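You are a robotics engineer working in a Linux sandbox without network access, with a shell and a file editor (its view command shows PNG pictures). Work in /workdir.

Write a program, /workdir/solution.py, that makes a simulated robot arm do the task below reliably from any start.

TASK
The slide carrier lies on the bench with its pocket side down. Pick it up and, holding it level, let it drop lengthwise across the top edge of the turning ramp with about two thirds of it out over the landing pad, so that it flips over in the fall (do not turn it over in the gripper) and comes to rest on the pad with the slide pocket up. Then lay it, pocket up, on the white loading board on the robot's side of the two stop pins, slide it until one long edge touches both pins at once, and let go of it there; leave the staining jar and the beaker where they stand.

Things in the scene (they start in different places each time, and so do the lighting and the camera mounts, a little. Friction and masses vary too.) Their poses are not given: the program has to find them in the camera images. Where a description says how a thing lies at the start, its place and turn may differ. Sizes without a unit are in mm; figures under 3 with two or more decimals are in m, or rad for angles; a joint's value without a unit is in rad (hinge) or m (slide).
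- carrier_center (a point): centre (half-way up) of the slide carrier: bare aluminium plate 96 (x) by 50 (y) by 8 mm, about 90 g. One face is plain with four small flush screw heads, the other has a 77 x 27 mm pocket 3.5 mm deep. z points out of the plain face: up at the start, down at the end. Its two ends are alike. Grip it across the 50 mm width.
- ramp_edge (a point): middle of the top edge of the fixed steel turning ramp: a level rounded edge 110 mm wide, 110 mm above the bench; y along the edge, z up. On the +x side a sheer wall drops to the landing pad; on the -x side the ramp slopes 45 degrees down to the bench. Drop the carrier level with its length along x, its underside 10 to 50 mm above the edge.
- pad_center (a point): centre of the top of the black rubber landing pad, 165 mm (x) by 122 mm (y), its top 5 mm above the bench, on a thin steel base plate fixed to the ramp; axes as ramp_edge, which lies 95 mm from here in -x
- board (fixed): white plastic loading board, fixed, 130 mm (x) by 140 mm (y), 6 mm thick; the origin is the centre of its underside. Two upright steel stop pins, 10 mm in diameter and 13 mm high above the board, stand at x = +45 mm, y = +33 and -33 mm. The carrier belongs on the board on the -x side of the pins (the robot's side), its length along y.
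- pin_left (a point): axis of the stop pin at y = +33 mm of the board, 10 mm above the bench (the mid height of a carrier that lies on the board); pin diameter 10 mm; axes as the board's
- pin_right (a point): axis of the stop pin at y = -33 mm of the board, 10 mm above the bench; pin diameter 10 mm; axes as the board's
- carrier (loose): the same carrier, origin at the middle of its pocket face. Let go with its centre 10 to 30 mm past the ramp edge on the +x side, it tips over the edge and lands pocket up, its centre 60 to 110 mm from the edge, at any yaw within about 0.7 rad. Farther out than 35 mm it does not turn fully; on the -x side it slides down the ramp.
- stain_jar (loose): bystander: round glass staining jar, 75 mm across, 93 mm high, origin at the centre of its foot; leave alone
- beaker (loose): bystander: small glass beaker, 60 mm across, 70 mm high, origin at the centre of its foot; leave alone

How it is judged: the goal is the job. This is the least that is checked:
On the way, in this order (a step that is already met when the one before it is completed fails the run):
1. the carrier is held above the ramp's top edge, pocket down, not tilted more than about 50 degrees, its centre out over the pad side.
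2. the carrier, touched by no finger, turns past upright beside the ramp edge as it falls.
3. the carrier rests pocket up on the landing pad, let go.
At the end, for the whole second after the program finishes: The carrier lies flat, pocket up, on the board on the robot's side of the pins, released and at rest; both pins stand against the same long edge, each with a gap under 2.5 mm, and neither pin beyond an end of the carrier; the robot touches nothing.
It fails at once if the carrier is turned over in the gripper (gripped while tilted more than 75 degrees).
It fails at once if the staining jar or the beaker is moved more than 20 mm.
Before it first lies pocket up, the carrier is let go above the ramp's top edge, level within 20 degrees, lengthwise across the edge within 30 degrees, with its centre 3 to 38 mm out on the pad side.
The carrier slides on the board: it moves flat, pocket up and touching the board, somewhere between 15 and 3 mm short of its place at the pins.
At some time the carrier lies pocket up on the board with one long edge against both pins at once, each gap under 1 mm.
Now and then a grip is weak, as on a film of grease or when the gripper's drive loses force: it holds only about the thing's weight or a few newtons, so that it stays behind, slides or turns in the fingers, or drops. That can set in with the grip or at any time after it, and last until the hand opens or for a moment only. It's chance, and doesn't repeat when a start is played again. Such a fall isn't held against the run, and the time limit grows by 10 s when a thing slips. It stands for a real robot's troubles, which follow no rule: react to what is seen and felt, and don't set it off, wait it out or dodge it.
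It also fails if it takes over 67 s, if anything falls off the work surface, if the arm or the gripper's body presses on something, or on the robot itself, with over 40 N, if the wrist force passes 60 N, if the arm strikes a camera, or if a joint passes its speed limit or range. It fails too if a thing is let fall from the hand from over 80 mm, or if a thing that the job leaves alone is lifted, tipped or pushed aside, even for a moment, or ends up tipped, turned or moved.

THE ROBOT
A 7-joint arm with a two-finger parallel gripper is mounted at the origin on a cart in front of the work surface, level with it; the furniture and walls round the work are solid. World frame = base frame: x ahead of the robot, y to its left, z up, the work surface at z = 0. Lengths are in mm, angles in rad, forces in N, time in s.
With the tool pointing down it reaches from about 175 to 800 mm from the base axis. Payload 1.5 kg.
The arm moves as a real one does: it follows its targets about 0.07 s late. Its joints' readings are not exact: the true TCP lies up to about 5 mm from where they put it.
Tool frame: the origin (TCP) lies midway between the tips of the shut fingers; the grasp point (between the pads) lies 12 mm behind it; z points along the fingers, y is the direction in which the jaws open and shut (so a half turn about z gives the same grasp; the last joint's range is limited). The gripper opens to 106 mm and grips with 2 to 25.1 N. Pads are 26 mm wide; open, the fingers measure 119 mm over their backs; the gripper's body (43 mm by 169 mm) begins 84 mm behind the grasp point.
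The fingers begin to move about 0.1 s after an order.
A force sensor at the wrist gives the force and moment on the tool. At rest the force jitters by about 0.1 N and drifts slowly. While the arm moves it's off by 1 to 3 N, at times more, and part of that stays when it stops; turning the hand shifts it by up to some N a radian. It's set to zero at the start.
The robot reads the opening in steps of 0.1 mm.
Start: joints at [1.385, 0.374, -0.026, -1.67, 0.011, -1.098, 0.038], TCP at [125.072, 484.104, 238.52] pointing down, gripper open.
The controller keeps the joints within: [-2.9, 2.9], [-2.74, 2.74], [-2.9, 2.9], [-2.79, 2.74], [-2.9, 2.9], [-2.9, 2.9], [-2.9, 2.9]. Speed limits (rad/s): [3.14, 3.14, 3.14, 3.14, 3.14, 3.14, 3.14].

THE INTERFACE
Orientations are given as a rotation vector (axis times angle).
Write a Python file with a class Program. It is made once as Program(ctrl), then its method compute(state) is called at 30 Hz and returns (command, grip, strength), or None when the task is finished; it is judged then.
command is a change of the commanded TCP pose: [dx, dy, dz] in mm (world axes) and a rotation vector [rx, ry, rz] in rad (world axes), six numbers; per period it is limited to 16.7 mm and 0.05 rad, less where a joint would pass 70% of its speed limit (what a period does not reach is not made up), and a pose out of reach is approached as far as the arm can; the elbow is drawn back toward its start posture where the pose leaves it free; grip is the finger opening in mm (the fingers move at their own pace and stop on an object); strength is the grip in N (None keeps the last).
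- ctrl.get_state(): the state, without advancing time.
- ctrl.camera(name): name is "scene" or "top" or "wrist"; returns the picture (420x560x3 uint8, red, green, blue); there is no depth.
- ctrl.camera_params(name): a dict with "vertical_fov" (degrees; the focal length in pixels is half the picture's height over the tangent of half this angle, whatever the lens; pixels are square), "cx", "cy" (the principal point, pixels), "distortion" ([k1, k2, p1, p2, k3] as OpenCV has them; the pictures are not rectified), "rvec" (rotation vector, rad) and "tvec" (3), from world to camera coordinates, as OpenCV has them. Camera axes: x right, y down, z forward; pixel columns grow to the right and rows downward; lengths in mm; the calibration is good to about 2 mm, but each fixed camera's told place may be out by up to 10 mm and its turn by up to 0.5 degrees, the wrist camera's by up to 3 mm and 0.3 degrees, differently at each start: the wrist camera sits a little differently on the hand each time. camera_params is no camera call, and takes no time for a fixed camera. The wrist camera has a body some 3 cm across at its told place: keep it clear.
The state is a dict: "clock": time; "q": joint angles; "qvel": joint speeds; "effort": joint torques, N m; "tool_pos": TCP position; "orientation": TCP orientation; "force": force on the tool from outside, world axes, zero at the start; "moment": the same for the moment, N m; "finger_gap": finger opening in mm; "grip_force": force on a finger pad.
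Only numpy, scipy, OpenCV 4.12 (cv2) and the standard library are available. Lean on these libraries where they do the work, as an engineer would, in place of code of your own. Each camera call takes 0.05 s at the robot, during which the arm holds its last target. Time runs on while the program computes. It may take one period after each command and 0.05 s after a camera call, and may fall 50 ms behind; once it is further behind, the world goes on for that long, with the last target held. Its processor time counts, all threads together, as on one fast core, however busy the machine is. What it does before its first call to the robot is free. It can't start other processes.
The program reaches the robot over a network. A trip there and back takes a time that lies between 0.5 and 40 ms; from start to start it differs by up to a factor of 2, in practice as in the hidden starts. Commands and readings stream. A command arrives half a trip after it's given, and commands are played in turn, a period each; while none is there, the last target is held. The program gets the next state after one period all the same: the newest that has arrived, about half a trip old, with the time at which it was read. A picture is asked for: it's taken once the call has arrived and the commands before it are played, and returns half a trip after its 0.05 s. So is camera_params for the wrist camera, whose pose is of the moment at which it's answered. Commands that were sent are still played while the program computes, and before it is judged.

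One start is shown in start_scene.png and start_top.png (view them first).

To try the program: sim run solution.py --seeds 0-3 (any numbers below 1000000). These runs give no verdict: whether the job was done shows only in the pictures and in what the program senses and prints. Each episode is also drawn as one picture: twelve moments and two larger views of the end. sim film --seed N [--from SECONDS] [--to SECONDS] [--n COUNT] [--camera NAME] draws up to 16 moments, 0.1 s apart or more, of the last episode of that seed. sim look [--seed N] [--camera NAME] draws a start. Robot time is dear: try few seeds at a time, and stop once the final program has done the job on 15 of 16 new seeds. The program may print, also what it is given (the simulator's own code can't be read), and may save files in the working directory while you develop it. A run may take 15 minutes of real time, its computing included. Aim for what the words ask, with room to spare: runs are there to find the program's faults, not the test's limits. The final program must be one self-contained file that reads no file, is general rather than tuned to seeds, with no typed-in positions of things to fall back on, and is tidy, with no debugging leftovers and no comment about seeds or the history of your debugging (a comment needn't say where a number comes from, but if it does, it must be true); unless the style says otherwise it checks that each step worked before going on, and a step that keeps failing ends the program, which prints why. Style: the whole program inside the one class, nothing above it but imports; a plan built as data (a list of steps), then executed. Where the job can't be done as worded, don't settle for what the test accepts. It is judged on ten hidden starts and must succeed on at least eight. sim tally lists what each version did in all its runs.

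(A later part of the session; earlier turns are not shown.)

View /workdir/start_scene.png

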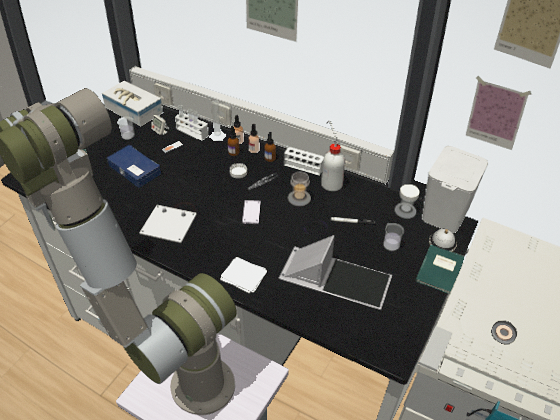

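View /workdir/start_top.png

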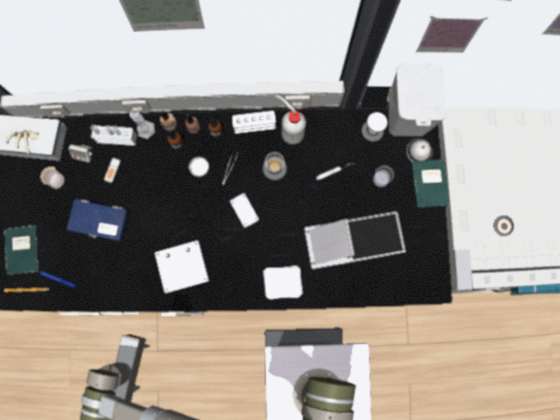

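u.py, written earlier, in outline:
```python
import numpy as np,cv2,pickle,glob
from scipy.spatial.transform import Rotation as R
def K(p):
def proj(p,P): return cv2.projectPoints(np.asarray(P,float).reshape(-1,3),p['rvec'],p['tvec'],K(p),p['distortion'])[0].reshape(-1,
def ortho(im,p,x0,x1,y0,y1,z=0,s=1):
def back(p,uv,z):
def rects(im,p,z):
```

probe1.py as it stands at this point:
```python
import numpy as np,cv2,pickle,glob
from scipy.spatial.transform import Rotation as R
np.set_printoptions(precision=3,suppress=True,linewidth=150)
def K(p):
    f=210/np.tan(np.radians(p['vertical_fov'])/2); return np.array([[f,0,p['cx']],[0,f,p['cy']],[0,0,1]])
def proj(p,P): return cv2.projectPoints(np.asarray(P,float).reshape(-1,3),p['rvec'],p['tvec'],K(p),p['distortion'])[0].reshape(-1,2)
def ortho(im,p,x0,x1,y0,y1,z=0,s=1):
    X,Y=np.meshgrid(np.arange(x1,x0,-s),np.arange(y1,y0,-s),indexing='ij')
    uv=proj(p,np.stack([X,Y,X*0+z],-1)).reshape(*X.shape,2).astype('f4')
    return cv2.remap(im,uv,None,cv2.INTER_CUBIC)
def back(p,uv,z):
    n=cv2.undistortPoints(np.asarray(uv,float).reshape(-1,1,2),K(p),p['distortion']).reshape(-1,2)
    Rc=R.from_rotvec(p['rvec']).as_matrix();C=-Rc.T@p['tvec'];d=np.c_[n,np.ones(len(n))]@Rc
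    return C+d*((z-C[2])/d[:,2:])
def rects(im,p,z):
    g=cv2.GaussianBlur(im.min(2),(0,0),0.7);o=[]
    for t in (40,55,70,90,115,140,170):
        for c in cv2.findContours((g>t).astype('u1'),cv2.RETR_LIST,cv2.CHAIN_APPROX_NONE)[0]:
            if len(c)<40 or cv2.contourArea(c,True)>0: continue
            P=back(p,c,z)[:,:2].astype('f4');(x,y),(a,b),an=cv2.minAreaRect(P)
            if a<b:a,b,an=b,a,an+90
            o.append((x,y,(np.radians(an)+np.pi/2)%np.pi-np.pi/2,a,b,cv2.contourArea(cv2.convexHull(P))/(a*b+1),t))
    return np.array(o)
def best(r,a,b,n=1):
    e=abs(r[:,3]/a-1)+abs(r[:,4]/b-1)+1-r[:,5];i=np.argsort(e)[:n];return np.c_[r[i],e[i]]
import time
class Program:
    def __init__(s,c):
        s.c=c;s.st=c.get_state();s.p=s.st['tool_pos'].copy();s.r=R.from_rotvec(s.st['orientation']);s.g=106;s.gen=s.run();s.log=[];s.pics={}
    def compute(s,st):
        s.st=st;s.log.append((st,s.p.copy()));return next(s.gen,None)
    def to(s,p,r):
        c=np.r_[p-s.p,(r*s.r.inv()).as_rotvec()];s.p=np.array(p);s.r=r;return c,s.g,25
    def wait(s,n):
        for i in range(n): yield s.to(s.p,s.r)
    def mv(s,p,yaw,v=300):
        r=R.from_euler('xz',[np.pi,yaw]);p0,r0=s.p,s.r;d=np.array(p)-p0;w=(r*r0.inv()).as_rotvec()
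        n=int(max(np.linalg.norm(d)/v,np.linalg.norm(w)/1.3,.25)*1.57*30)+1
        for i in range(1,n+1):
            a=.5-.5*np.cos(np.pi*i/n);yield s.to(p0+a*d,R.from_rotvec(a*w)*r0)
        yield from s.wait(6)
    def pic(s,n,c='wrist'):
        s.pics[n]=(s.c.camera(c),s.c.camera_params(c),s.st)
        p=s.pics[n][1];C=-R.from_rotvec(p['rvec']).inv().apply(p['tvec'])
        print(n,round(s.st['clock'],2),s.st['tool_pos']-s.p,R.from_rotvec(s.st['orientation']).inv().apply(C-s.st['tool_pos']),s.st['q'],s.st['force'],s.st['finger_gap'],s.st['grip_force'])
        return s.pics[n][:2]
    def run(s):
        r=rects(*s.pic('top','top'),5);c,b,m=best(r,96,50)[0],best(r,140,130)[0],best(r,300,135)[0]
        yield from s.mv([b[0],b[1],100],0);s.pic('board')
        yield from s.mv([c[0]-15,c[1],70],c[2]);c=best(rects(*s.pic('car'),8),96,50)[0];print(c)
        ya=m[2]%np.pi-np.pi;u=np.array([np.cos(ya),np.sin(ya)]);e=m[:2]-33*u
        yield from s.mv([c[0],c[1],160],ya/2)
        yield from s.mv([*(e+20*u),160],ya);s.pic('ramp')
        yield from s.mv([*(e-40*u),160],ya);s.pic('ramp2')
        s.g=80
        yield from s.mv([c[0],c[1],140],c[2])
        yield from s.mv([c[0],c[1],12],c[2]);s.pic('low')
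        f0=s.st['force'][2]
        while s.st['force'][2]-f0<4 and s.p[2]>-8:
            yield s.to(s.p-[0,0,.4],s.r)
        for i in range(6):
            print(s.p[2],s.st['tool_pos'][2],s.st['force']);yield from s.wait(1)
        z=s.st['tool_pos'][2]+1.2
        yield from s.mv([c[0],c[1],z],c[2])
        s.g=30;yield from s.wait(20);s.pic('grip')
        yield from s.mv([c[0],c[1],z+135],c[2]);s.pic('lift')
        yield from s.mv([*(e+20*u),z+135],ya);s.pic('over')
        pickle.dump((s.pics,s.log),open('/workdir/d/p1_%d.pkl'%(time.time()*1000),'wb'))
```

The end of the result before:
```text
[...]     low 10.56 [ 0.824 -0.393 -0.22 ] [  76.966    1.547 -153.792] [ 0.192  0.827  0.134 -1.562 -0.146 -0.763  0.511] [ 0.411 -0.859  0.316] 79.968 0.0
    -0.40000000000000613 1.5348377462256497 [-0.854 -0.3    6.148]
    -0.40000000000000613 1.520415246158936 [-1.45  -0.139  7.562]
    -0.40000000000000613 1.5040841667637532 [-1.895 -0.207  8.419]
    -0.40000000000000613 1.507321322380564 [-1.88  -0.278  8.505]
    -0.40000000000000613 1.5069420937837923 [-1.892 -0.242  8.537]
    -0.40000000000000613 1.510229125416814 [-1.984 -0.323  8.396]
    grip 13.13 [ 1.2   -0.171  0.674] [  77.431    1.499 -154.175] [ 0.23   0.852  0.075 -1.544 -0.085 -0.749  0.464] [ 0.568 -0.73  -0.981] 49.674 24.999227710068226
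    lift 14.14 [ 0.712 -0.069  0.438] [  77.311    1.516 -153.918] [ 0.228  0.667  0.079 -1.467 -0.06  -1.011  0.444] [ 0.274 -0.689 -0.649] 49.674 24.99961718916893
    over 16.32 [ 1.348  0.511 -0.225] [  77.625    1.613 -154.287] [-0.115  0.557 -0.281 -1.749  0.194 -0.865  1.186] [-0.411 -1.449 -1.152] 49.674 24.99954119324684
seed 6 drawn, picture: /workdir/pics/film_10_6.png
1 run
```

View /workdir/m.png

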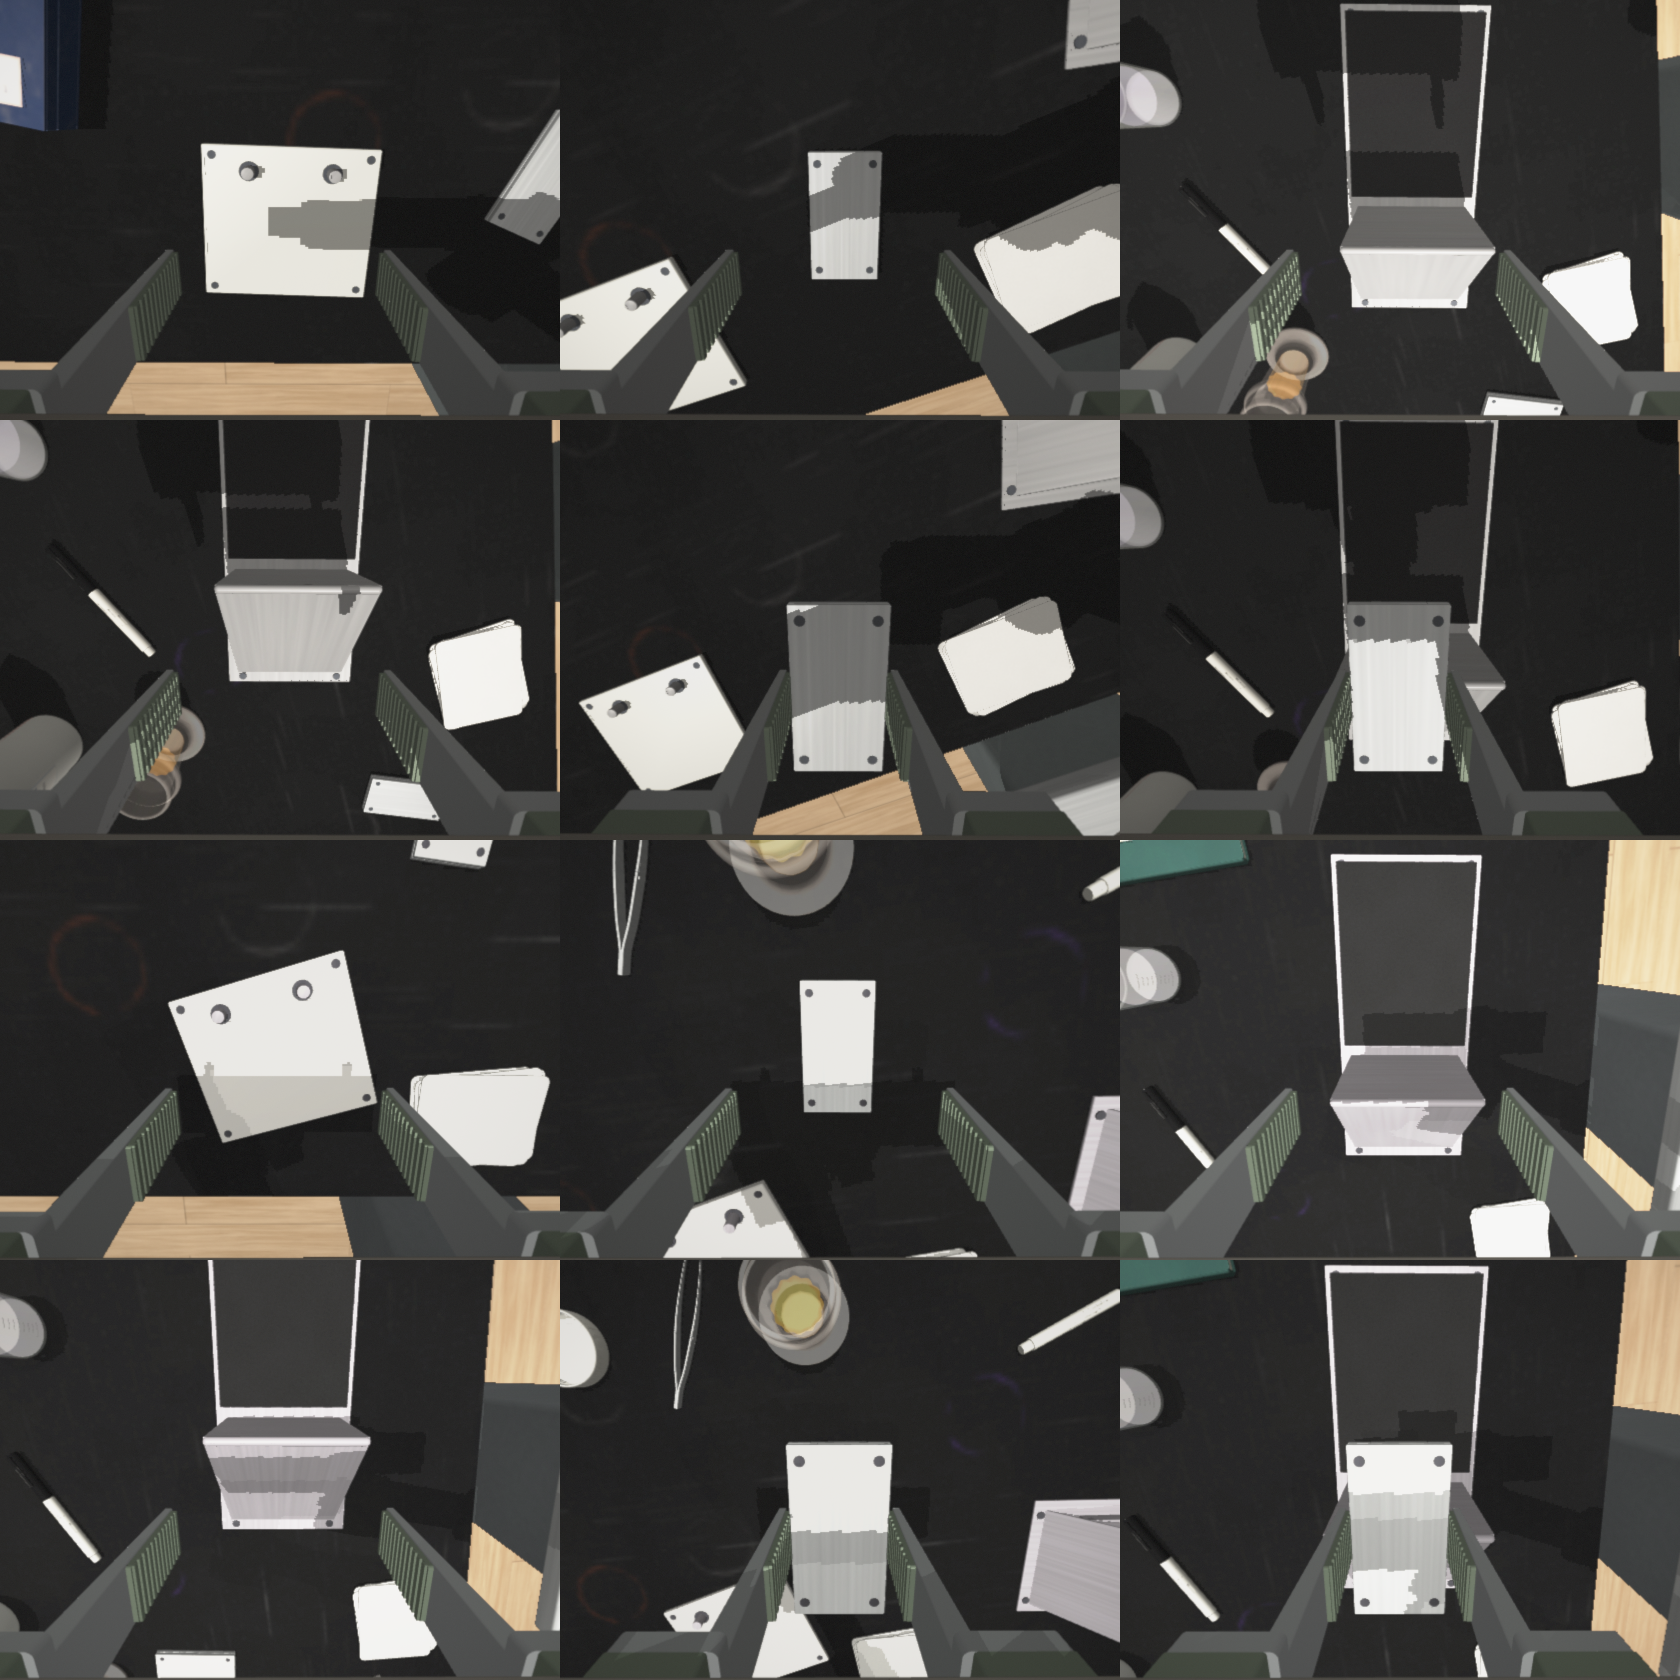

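```bash
cd /workdir; cat >> u.py <<'E'
from scipy.optimize import least_squares
from scipy.ndimage import map_coordinates
def outline(x0,x1,hy,z,n=24):
    c=np.array([[x0,-hy,z],[x1,-hy,z],[x1,hy,z],[x0,hy,z]]);N=np.array([[0,-1,0],[1,0,0],[0,1,0],[-1,0,0.]])
    t=np.linspace(.08,.92,n)[:,None]
    return np.vstack([a+t*(b-a) for a,b in zip(c,np.roll(c,-1,0))]),np.repeat(N,n,0)
def W(q,P): return R.from_euler('z',q[3]).apply(P)+q[:3]
def fit(im,p,P,N,q,rs=(22,6,3)):
    g=np.sqrt(cv2.GaussianBlur(im.mean(2),(0,0),.7));q=np.array(q,float);z0=q[2]
    for r in rs:
        a=proj(p,W(q,P));T=np.cross([0,0,1],N);t=proj(p,W(q,P+T))-a;t/=np.linalg.norm(t,axis=1)[:,None];n=np.c_[-t[:,1],t[:,0]]
        s=np.arange(-r,r+.1,.25);S=a[:,None]+n[:,None]*s[:,None]
        v=map_coordinates(g,[S[...,1],S[...,0]],order=1,mode='nearest');d=v[:,:-8]-v[:,8:]
        i=d.argmax(1);ok=d.max(1)>.8;h=a+n*s[4+i][:,None]
        f=lambda q:np.r_[((proj(p,W(q,P))-h)*n).sum(1)[ok],(q[2]-z0)*.1]
        q=least_squares(f,q,loss='soft_l1' if r>10 else 'cauchy',x_scale=[1,1,1,.01]).x
    return q,(abs(f(q))<1.2).sum()/len(P)
E
python3 -c "
from u import *
o=[]
for f in sorted(glob.glob('d/p1*')):
    d=pickle.load(open(f,'rb'))[0]
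    r=rects(*d['top'][:2],5);m=best(r,300,135)[0];ya=m[2]%np.pi-np.pi;u=np.array([np.cos(ya),np.sin(ya)]);e=m[:2]-33*u
    P,N=outline(12.5,177.5,61,5);q,s=fit(*d['ramp'][:2],P,-N,[*e,0,ya]);print(e,ya,q,s)
    b=best(r,140,130)[0];print('board',b[:3],fit(*d['board'][:2],*outline(-65,65,70,6),[b[0],b[1],0,b[2]%np.pi-np.pi/2]))
    b=best(r,96,50)[0];print('car',b[:3],fit(*d['car'][:2],*outline(-48,48,25,8),[b[0],b[1],0,b[2]]))
    im,p=d['ramp'][:2]
    X,Y=np.meshgrid(np.arange(-150,210,.25),np.arange(90,-90,-.25))
    O=cv2.remap(im,proj(p,W(q,np.stack([X,Y,X*0+2],-1).reshape(-1,3))).reshape(*X.shape,2).astype('f4'),None,cv2.INTER_CUBIC)
    g=O.mean(2);xs=X[0][g[360]>130];ys=Y[:,0][g[:,1200]>75];print(xs.min(),xs.max(),ys.min(),ys.max())
    for k in('ramp','ramp2'):
        im,p=d[k][:2];I=cv2.resize(im,None,fx=3,fy=3,interpolation=cv2.INTER_CUBIC)
        for a in proj(p,W(q,np.vstack([P,[[0,55,110],[0,-55,110],[0,0,110]]]))): cv2.circle(I,tuple(((a+.5)*3).astype(int)),2,(255,0,0),-1)
        o.append(I[:1000,600:1170])
cv2.imwrite('m.png',np.hstack(o)[...,::-1])"
python3 - <<'E'
s=open('/workdir/probe1.py').read();s=open('/workdir/u.py').read()+s[s.index('import time'):s.index('    def run(s)')]
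s+='''
    def touch(s,zmin):
        f0=s.st['force'][2]
        while s.st['force'][2]-f0<4 and s.p[2]>zmin:
            yield s.to(s.p-[0,0,.4],s.r)
        print('touch',s.st['tool_pos'],s.p)
        yield s.to(np.r_[s.p[:2],s.st['tool_pos'][2]+.7],s.r)
        yield from s.wait(4)
    def run(s):
      try:
        r=rects(*s.pic('top','top'),5);c,b,m=best(r,96,50)[0],best(r,140,130)[0],best(r,300,135)[0]
        yield from s.mv([b[0]-20,b[1],100],0);B,_=fit(*s.pic('board'),*outline(-65,65,70,6),[b[0],b[1],0,b[2]%np.pi-np.pi/2])
        ya=m[2]%np.pi-np.pi;u=np.array([np.cos(ya),np.sin(ya)]);e=m[:2]-33*u
        yield from s.mv([*(e+30*u),180],ya,450);P,N=outline(12.5,177.5,61,5);M,_=fit(*s.pic('ramp'),P,-N,[*e,0,ya])
        yield from s.mv([c[0]-15,c[1],150],c[2],450)
        yield from s.mv([c[0]-15,c[1],70],c[2]);c=best(rects(*s.pic('car'),8),96,50)[0];print(c)
        s.g=80
        yield from s.mv([c[0],c[1],9],c[2]);yield from s.touch(-8);z=s.p[2]
        s.g=30;yield from s.wait(20);s.pic('grip')
        yield from s.mv([c[0],c[1],z+135],c[2]);s.pic('lift')
        yield from s.mv([*W(M,[18,0,0])[:2],z+135],M[3]);s.pic('over')
        s.g=106;yield from s.wait(30)
        yield from s.mv([*W(M,[70,0,0])[:2],z+135],M[3]);c=best(rects(*s.pic('land'),13),96,50)[0];print(c,R.from_euler('z',-M[3]).apply(np.r_[c[:2],0]-M[:3]))
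        s.pic('landtop','top');s.pic('landscene','scene')
        ya=c[2]%np.pi-np.pi;print(ya-M[3]);s.g=76
        if R.from_euler('z',-M[3]).apply(np.r_[c[:2],0]-M[:3])[0]<32+85*abs(np.sin(ya-M[3])):return
        yield from s.mv([c[0],c[1],60],ya);s.pic('land2')
        yield from s.mv([c[0],c[1],14],ya);yield from s.touch(-3);z=s.p[2]
        s.g=30;yield from s.wait(20);s.pic('grip2')
        yield from s.mv([c[0],c[1],135],ya);s.pic('lift2')
        ya=B[3]-np.pi/2
        yield from s.mv([*W(B,[-5,0,0])[:2],135],ya)
        yield from s.mv([*W(B,[-5,0,0])[:2],15],ya);s.pic('above');yield from s.touch(-3);s.pic('down')
        f0=s.st['force'];u=R.from_euler('z',B[3]).apply([1,0,0])
        for i in range(80):
            yield s.to(s.p+.4*u,s.r)
            if i>35:print(round((s.st['tool_pos']-B[:3])@u,2),s.st['force']-f0,s.st['moment'],s.st['finger_gap'])
            if (s.st['force']-f0)@u<-7:break
        s.pic('pins');s.g=62;yield from s.wait(15);s.pic('open')
        yield from s.mv([*s.p[:2],50],ya);s.g=106;yield from s.wait(15);s.pic('end')
      finally:
        pickle.dump((s.pics,s.log),open('/workdir/d/p2_%d.pkl'%(time.time()*1000),'wb'))
'''
open('/workdir/probe2.py','w').write(s)
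E
sim run probe2.py --seeds 5-6
```

View /workdir/m.png

```text
[526.679 -59.505] -1.8329601681892234 [512.131 -62.729   0.333  -1.841] 1.0104166666666667
board [415.838 449.989   1.524] (array([407.957, 441.633,   2.467,  -0.035]), np.float64(1.0104166666666667))
car [455.206 242.757  -0.412] (array([445.993, 235.164,   3.112,  -0.407]), np.float64(1.0104166666666667))
-118.5 182.75 -66.25 65.5
[ 459.634 -153.985] -1.668588134654824 [ 453.646 -152.136    1.924   -1.674] 1.0104166666666667
board [406.024 267.245  -1.282] (array([408.704, 267.565,   4.506,   0.284]), np.float64(1.0104166666666667))
car [594.171 144.35   -0.123] (array([595.192, 143.168,   5.786,  -0.123]), np.float64(1.0104166666666667))
-118.75 183.75 -66.25 66.5
seed 5: ran (29.04 s)
  peaks (forces smoothed over 0.04 s; joint_speed as a share of its limit): {'wrist_N': 9.2, 'joint_speed': 0.26}
  printed:
    top 0.0 [0. 0. 0.] [ -326.019   206.055 -1418.716] [ 1.385  0.374 -0.025 -1.67   0.013 -1.098  0.038] [0. 0. 0.] 105.97800000000001 0.0
    board 1.86 [ 1.037  1.106 -0.088] [  77.425    1.823 -154.43 ] [ 1.103  0.667 -0.23  -1.662  0.191 -0.835  0.792] [ 0.498  0.002 -0.05 ] 105.97800000000001 0.0
    ramp 4.37 [1.792 0.157 0.553] [  77.548    1.848 -154.057] [ 0.061  0.549 -0.467 -1.683  0.287 -0.979  1.335] [ 1.1   -0.905  0.389] 105.97800000000001 0.0
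    car 7.24 [ 1.795 -0.204  0.237] [  76.926    1.687 -153.762] [ 0.474  0.66   0.064 -1.718 -0.06  -0.766  0.79 ] [ 0.935 -0.331  0.46 ] 105.97800000000001 0.0
    [509.021 247.524  -0.217  96.337  50.468   0.993 115.      0.02 ]
    touch [510.133 247.324   1.481] [509.021 247.524   0.2  ]
    grip 9.49 [ 0.952 -0.26   0.101] [  77.411    1.487 -154.169] [ 0.473  0.799  0.033 -1.683 -0.041 -0.662  0.745] [ 0.777 -0.402 -0.672] 49.776 24.98717039823532
    lift 10.5 [ 0.625 -0.236  0.726] [  77.392    1.656 -153.613] [ 0.473  0.596  0.033 -1.606 -0.025 -0.94   0.732] [ 0.582  0.191 -0.881] 49.776 24.987129494547844
    over 12.84 [2.245 0.334 0.274] [  77.69     1.954 -154.095] [-0.029  0.553 -0.312 -1.767  0.215 -0.856  1.408] [ 0.505 -0.728 -0.824] 49.776 24.986983090639114
    land 14.53 [ 1.211  0.685 -0.415] [  77.476    1.196 -154.52 ] [-0.215  0.522 -0.198 -1.789  0.132 -0.846  1.372] [ 0.586 -0.497  0.115] 105.97800000000001 0.0
    [ 427.566 -207.877    1.104   95.935   50.103    0.99   170.       0.013] [ 89.525 -11.7     2.11 ]
    landtop 14.53 [ 1.211  0.685 -0.415] [ -243.248   281.273 -1518.978] [-0.215  0.522 -0.198 -1.789  0.132 -0.846  1.372] [ 0.586 -0.497  0.115] 105.97800000000001 0.0
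    landscene 14.53 [ 1.211  0.685 -0.415] [  512.074   808.44  -1097.448] [-0.215  0.522 -0.198 -1.789  0.132 -0.846  1.372] [ 0.586 -0.497  0.115] 105.97800000000001 0.0
    -0.18930196964645174
    land2 15.36 [ 2.54  -0.303  0.499] [  77.547    2.078 -154.195] [-0.268  0.638 -0.187 -1.866  0.183 -0.654  1.472] [ 0.76  -1.134 -0.189] 75.99000000000001 0.0
    touch [ 428.689 -208.184    6.437] [ 427.566 -207.877    5.2  ]
    grip2 17.61 [ 0.899 -0.145  0.098] [  77.389    1.487 -154.085] [-0.328  0.715 -0.103 -1.911  0.135 -0.524  1.515] [ 0.188 -1.105 -0.996] 49.776 24.993340373039246
    lift2 18.58 [-0.027  0.318  0.32 ] [  77.273    1.159 -153.898] [-0.31   0.487 -0.124 -1.839  0.079 -0.823  1.564] [ 0.66  -1.007 -1.292] 49.776 24.99293714761734
    above 23.0 [1.745 0.333 0.129] [  77.609    1.92  -154.043] [ 0.883  0.744  0.048 -1.758 -0.053 -0.641  2.528] [ 0.852 -0.538 -1.098] 49.776 24.992959052324295
    touch [349.696 416.103   8.074] [348.329 416.213   6.2  ]
    down 23.98 [ 1.443 -0.021 -0.582] [  77.431    1.802 -154.137] [ 0.894  0.759  0.031 -1.756 -0.035 -0.628  2.513] [ 0.479 -1.215 -0.056] 49.776 24.995145946741104
    9.9 [-0.128  0.23  -1.126] [-0.062 -0.019 -0.044] 49.776
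    10.31 [ 0.036  0.235 -0.982] [-0.069 -0.014 -0.038] 49.776
    10.7 [ 0.133  0.379 -0.852] [-0.055 -0.02  -0.041] 49.776
    11.1 [-0.331  0.369 -0.846] [-0.055 -0.018 -0.04 ] 49.776
    11.5 [-0.096  0.532 -1.09 ] [-0.053 -0.02  -0.038] 49.776
    11.9 [ 0.042  0.364 -1.072] [-0.06  -0.024 -0.037] 49.776
    12.3 [ 0.074  0.176 -0.718] [-0.061 -0.027 -0.041] 49.776
    12.64 [-0.249  0.468 -0.916] [-0.03   0.115 -0.023] 49.776
    12.63 [-0.819  0.502 -0.705] [-0.039  0.134 -0.03 ] 49.776
    12.64 [-1.34   0.184 -0.781] [-0.077  0.179 -0.039] 49.776
    12.66 [-1.782  0.173 -0.494] [-0.066  0.281 -0.038] 49.776
    12.66 [-1.936  0.335 -0.384] [-0.062  0.378 -0.042] 49.776
    12.67 [-2.636  0.269  0.094] [-0.064  0.486 -0.039] 49.776
    12.69 [-3.421  0.252  0.706] [-0.069  0.63  -0.038] 49.776
    12.7 [-4.411 -0.151  1.084] [-0.074  0.776 -0.043] 49.776
    12.72 [-5.125 -0.344  1.636] [-0.082  0.924 -0.051] 49.776
    12.73 [-6.105 -0.397  2.233] [-0.087  1.089 -0.054] 49.776
    12.74 [-6.671 -0.372  2.896] [-0.083  1.217 -0.049] 49.776
    12.75 [-7.413 -0.421  3.2  ] [-0.089  1.312 -0.048] 49.776
    pins 25.89 [-4.251 -0.339 -0.392] [  77.303    1.275 -154.082] [ 0.874  0.778  0.023 -1.71  -0.017 -0.663  2.472] [-6.934 -1.636  3.144] 49.776 25.005935579538345
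    open 26.48 [ 1.686 -0.364  0.306] [  77.441    1.513 -153.953] [ 0.872  0.78   0.017 -1.704 -0.018 -0.659  2.468] [-1.331 -0.458 -0.703] 62.016 0.9324487298727036
    end 27.66 [ 1.048 -0.259  0.168] [  77.406    1.545 -154.033] [ 0.876  0.713  0.013 -1.689 -0.01  -0.742  2.462] [ 0.365 -1.015  0.075] 105.77399999999999 0.0
seed 6: ran (28.43 s)
  peaks (forces smoothed over 0.04 s; joint_speed as a share of its limit): {'wrist_N': 10.24, 'joint_speed': 0.22}
  printed:
    top 0.0 [0. 0. 0.] [ -341.659   216.305 -1422.494] [ 1.385  0.374 -0.025 -1.67   0.013 -1.098  0.038] [0. 0. 0.] 105.97800000000001 0.0
    board 2.19 [1.488 0.978 0.122] [  77.287    1.732 -154.206] [ 0.85   0.583 -0.27  -1.84   0.216 -0.747  0.463] [ 0.274 -0.476 -0.374] 105.97800000000001 0.0
    ramp 4.49 [1.804 0.138 0.413] [  77.454    1.856 -154.046] [-0.027  0.563 -0.45  -1.654  0.281 -0.991  1.096] [-0.308 -1.49  -0.084] 105.97800000000001 0.0
    car 7.29 [ 1.583 -0.493  0.28 ] [  77.015    1.553 -153.636] [ 0.232  0.729  0.083 -1.568 -0.077 -0.847  0.467] [ 0.563 -0.841  0.803] 105.97800000000001 0.0
    [593.057 143.566  -0.124  95.538  50.322   0.989 170.      0.022]
    touch [594.194 143.339   1.588] [593.057 143.566  -0.2  ]
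    grip 9.56 [ 0.933 -0.205  0.011] [  77.379    1.52  -154.102] [ 0.242  0.856  0.057 -1.541 -0.066 -0.747  0.452] [ 0.309 -1.195 -0.898] 49.776 24.99949112534523
    lift 10.56 [ 0.923 -0.043  0.812] [  77.321    1.716 -153.791] [ 0.238  0.668  0.064 -1.465 -0.049 -1.009  0.439] [ 0.674 -0.759 -0.742] 49.776 24.999544769525528
    over 12.73 [1.498 0.442 0.289] [  77.566    1.632 -154.106] [-0.101  0.549 -0.293 -1.768  0.201 -0.856  1.184] [-0.655 -1.281 -1.045] 49.776 24.999602884054184
    land 14.41 [ 1.256  0.746 -0.497] [  77.518    1.285 -154.456] [-0.284  0.54  -0.18  -1.754  0.121 -0.862  1.152] [-1.058 -0.76  -0.135] 105.97800000000001 0.0
    [ 441.135 -236.668    1.405   97.57    50.786    0.994  170.       0.039] [85.384 -3.187 -1.559]
    landtop 14.41 [ 1.256  0.746 -0.497] [ -300.66    231.064 -1522.741] [-0.284  0.54  -0.18  -1.754  0.121 -0.862  1.152] [-1.058 -0.76  -0.135] 105.97800000000001 0.0
    landscene 14.41 [ 1.256  0.746 -0.497] [  330.653   881.227 -1122.377] [-0.284  0.54  -0.18  -1.754  0.121 -0.862  1.152] [-1.058 -0.76  -0.135] 105.97800000000001 0.0
    -0.06563637681015133
    land2 15.23 [ 2.248 -0.42   0.531] [  77.273    1.942 -154.114] [-0.343  0.658 -0.144 -1.806  0.138 -0.687  1.173] [-0.258 -1.31   0.365] 75.99000000000001 0.0
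    touch [ 442.246 -237.002    6.432] [ 441.135 -236.668    5.2  ]
    grip2 17.48 [ 0.811 -0.098  0.08 ] [  77.412    1.456 -154.109] [-0.389  0.737 -0.078 -1.846  0.097 -0.565  1.208] [-0.498 -1.115 -1.138] 49.776 24.999221116304398
    lift2 18.45 [0.221 0.323 0.36 ] [  77.369    1.253 -153.925] [-0.38   0.519 -0.089 -1.776  0.058 -0.852  1.242] [-0.389 -1.037 -0.79 ] 49.776 24.999630600214005
    above 22.22 [1.818 0.242 0.003] [  77.459    1.954 -154.17 ] [ 0.619  0.679  0.016 -1.927 -0.02  -0.537  1.936] [-0.204 -0.994 -0.725] 49.776 24.999382495880127
    touch [404.344 265.745   7.899] [403.859 266.391   7.   ]
    down 23.12 [ 0.968 -0.312 -0.566] [  77.354    1.692 -154.117] [ 0.631  0.696 -0.    -1.925  0.001 -0.524  1.917] [-0.509 -1.115 -0.572] 49.776 25.000021755695343
    9.86 [ 0.009 -0.303 -0.443] [-0.037  0.015  0.06 ] 49.776
    10.27 [-0.22  -0.353 -0.542] [-0.036  0.017  0.061] 49.776
    10.67 [ 0.224 -0.415 -0.598] [-0.037  0.016  0.056] 49.776
    11.07 [ 0.085 -0.402 -0.404] [-0.038  0.012  0.056] 49.776
    11.47 [ 0.001 -0.253 -0.233] [-0.042  0.017  0.053] 49.776
    11.87 [ 0.31  -0.269 -0.134] [-0.036  0.01   0.055] 49.776
    12.27 [ 0.139  0.31  -0.168] [-0.036  0.012  0.052] 49.776
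    12.67 [ 0.069  0.049 -0.319] [-0.035  0.01   0.051] 49.776
    13.07 [ 0.024  0.027 -0.549] [-0.035  0.011  0.049] 49.776
    13.47 [-0.126 -0.24  -0.241] [-0.034  0.015  0.06 ] 49.776
    13.87 [-0.198 -0.301 -0.261] [-0.026  0.014  0.052] 49.776
    14.27 [-0.499 -0.439 -0.279] [-0.038  0.011  0.041] 49.776
    14.67 [-0.12  -0.476  0.059] [-0.036  0.019  0.056] 49.776
    15.07 [-0.085 -0.168 -0.475] [-0.03   0.023  0.049] 49.776
    15.47 [ 0.284 -0.379 -0.391] [-0.034  0.013  0.056] 49.776
    15.85 [ 0.717 -0.262 -0.191] [-0.037  0.084  0.047] 49.776
    15.83 [-0.332 -0.397 -0.23 ] [-0.056  0.12   0.058] 49.776
    15.85 [-0.704 -0.709 -0.11 ] [-0.088  0.198  0.049] 49.776
    15.85 [-1.223 -0.571  0.125] [-0.088  0.274  0.05 ] 49.776
    15.86 [-1.66  -0.543  0.081] [-0.115  0.369  0.056] 49.776
    15.87 [-1.993 -0.588  0.103] [-0.138  0.466  0.055] 49.776
    15.89 [-2.597 -0.73   1.01 ] [-0.135  0.586  0.059] 49.776
    15.9 [-3.492 -0.965  1.546] [-0.152  0.734  0.062] 49.776
    15.91 [-4.357 -1.057  2.211] [-0.18   0.874  0.06 ] 49.776
    15.91 [-5.23  -1.32   3.084] [-0.196  1.035  0.07 ] 49.776
    15.92 [-6.175 -1.677  3.841] [-0.215  1.203  0.073] 49.776
    15.93 [-6.685 -1.884  4.709] [-0.241  1.303  0.067] 49.776
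    15.93 [-7.32  -1.781  5.549] [-0.252  1.391  0.072] 49.776
    pins 25.32 [-4.267 -2.035 -0.388] [  77.337    1.262 -154.101] [ 0.625  0.725 -0.014 -1.851  0.021 -0.578  1.885] [-7.83  -2.897  4.977] 49.776 25.013126581907272
    open 25.88 [ 1.509 -0.527  0.205] [  77.324    1.496 -154.1  ] [ 0.625  0.727 -0.017 -1.844  0.022 -0.572  1.882] [-2.185 -1.557 -0.457] 62.016 0.912413711193949
    end 27.06 [ 1.271 -0.099  0.262] [  77.372    1.531 -154.037] [ 0.631  0.654 -0.025 -1.828  0.025 -0.662  1.879] [-0.298 -1.28   0.149] 105.77399999999999 0.0
seed 5 drawn, picture: /workdir/pics/film_12_5.png
seed 6 drawn, picture: /workdir/pics/film_12_6.png
2 run
```

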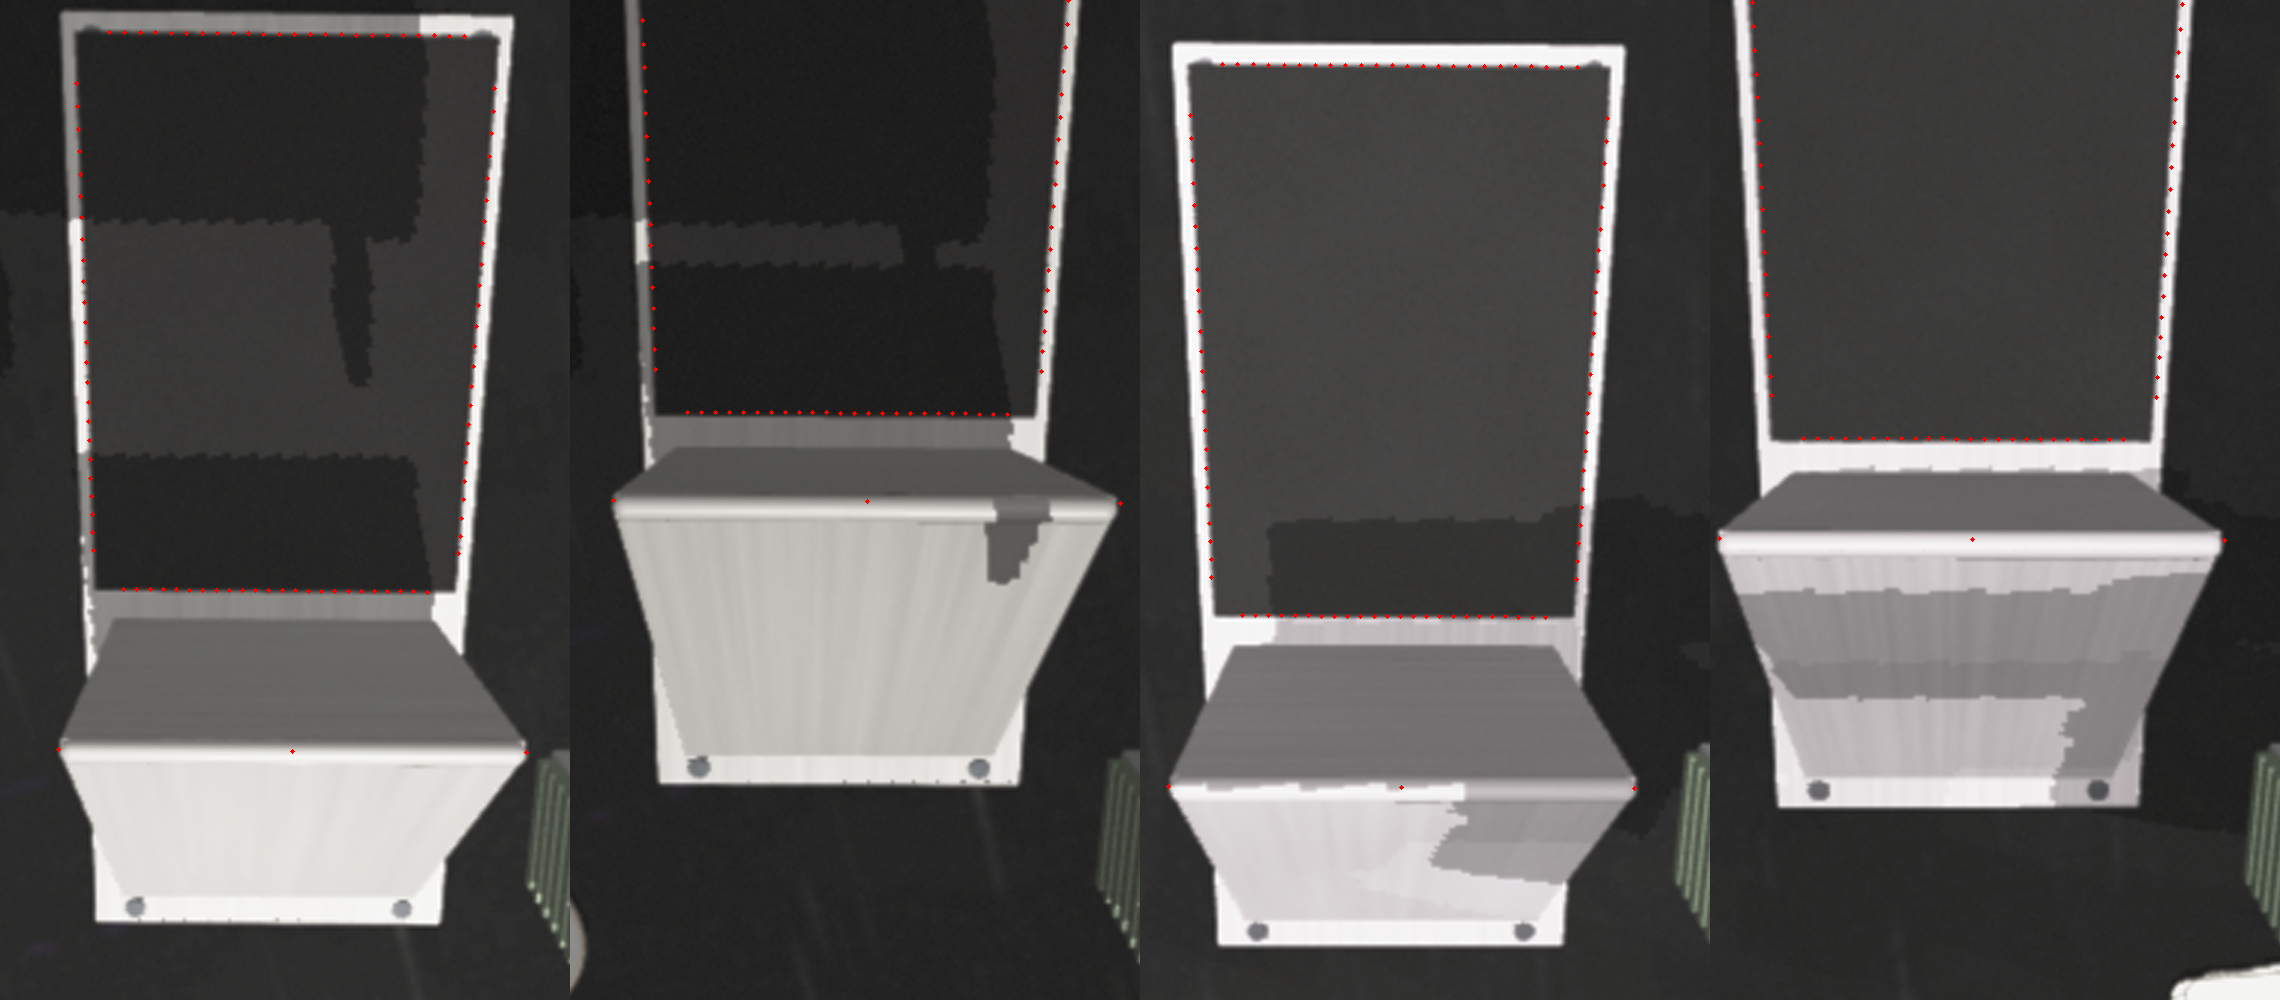

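```bash
cd /workdir; python3 -c "
from u import *
o=[]
for f in sorted(glob.glob('d/p2*')):
    d=pickle.load(open(f,'rb'))[0]
    o+=[cv2.resize(d[k][0][60:400,150:420],None,fx=1.4,fy=1.4) for k in ('land','land2','grip2','lift2','above','down','pins','open','end','landtop')]
cv2.imwrite('m.png',np.vstack([np.hstack(o[i:i+5]) for i in range(0,20,5)])[...,::-1])"
```

View /workdir/m.png

View /workdir/pics/film_12_5.png

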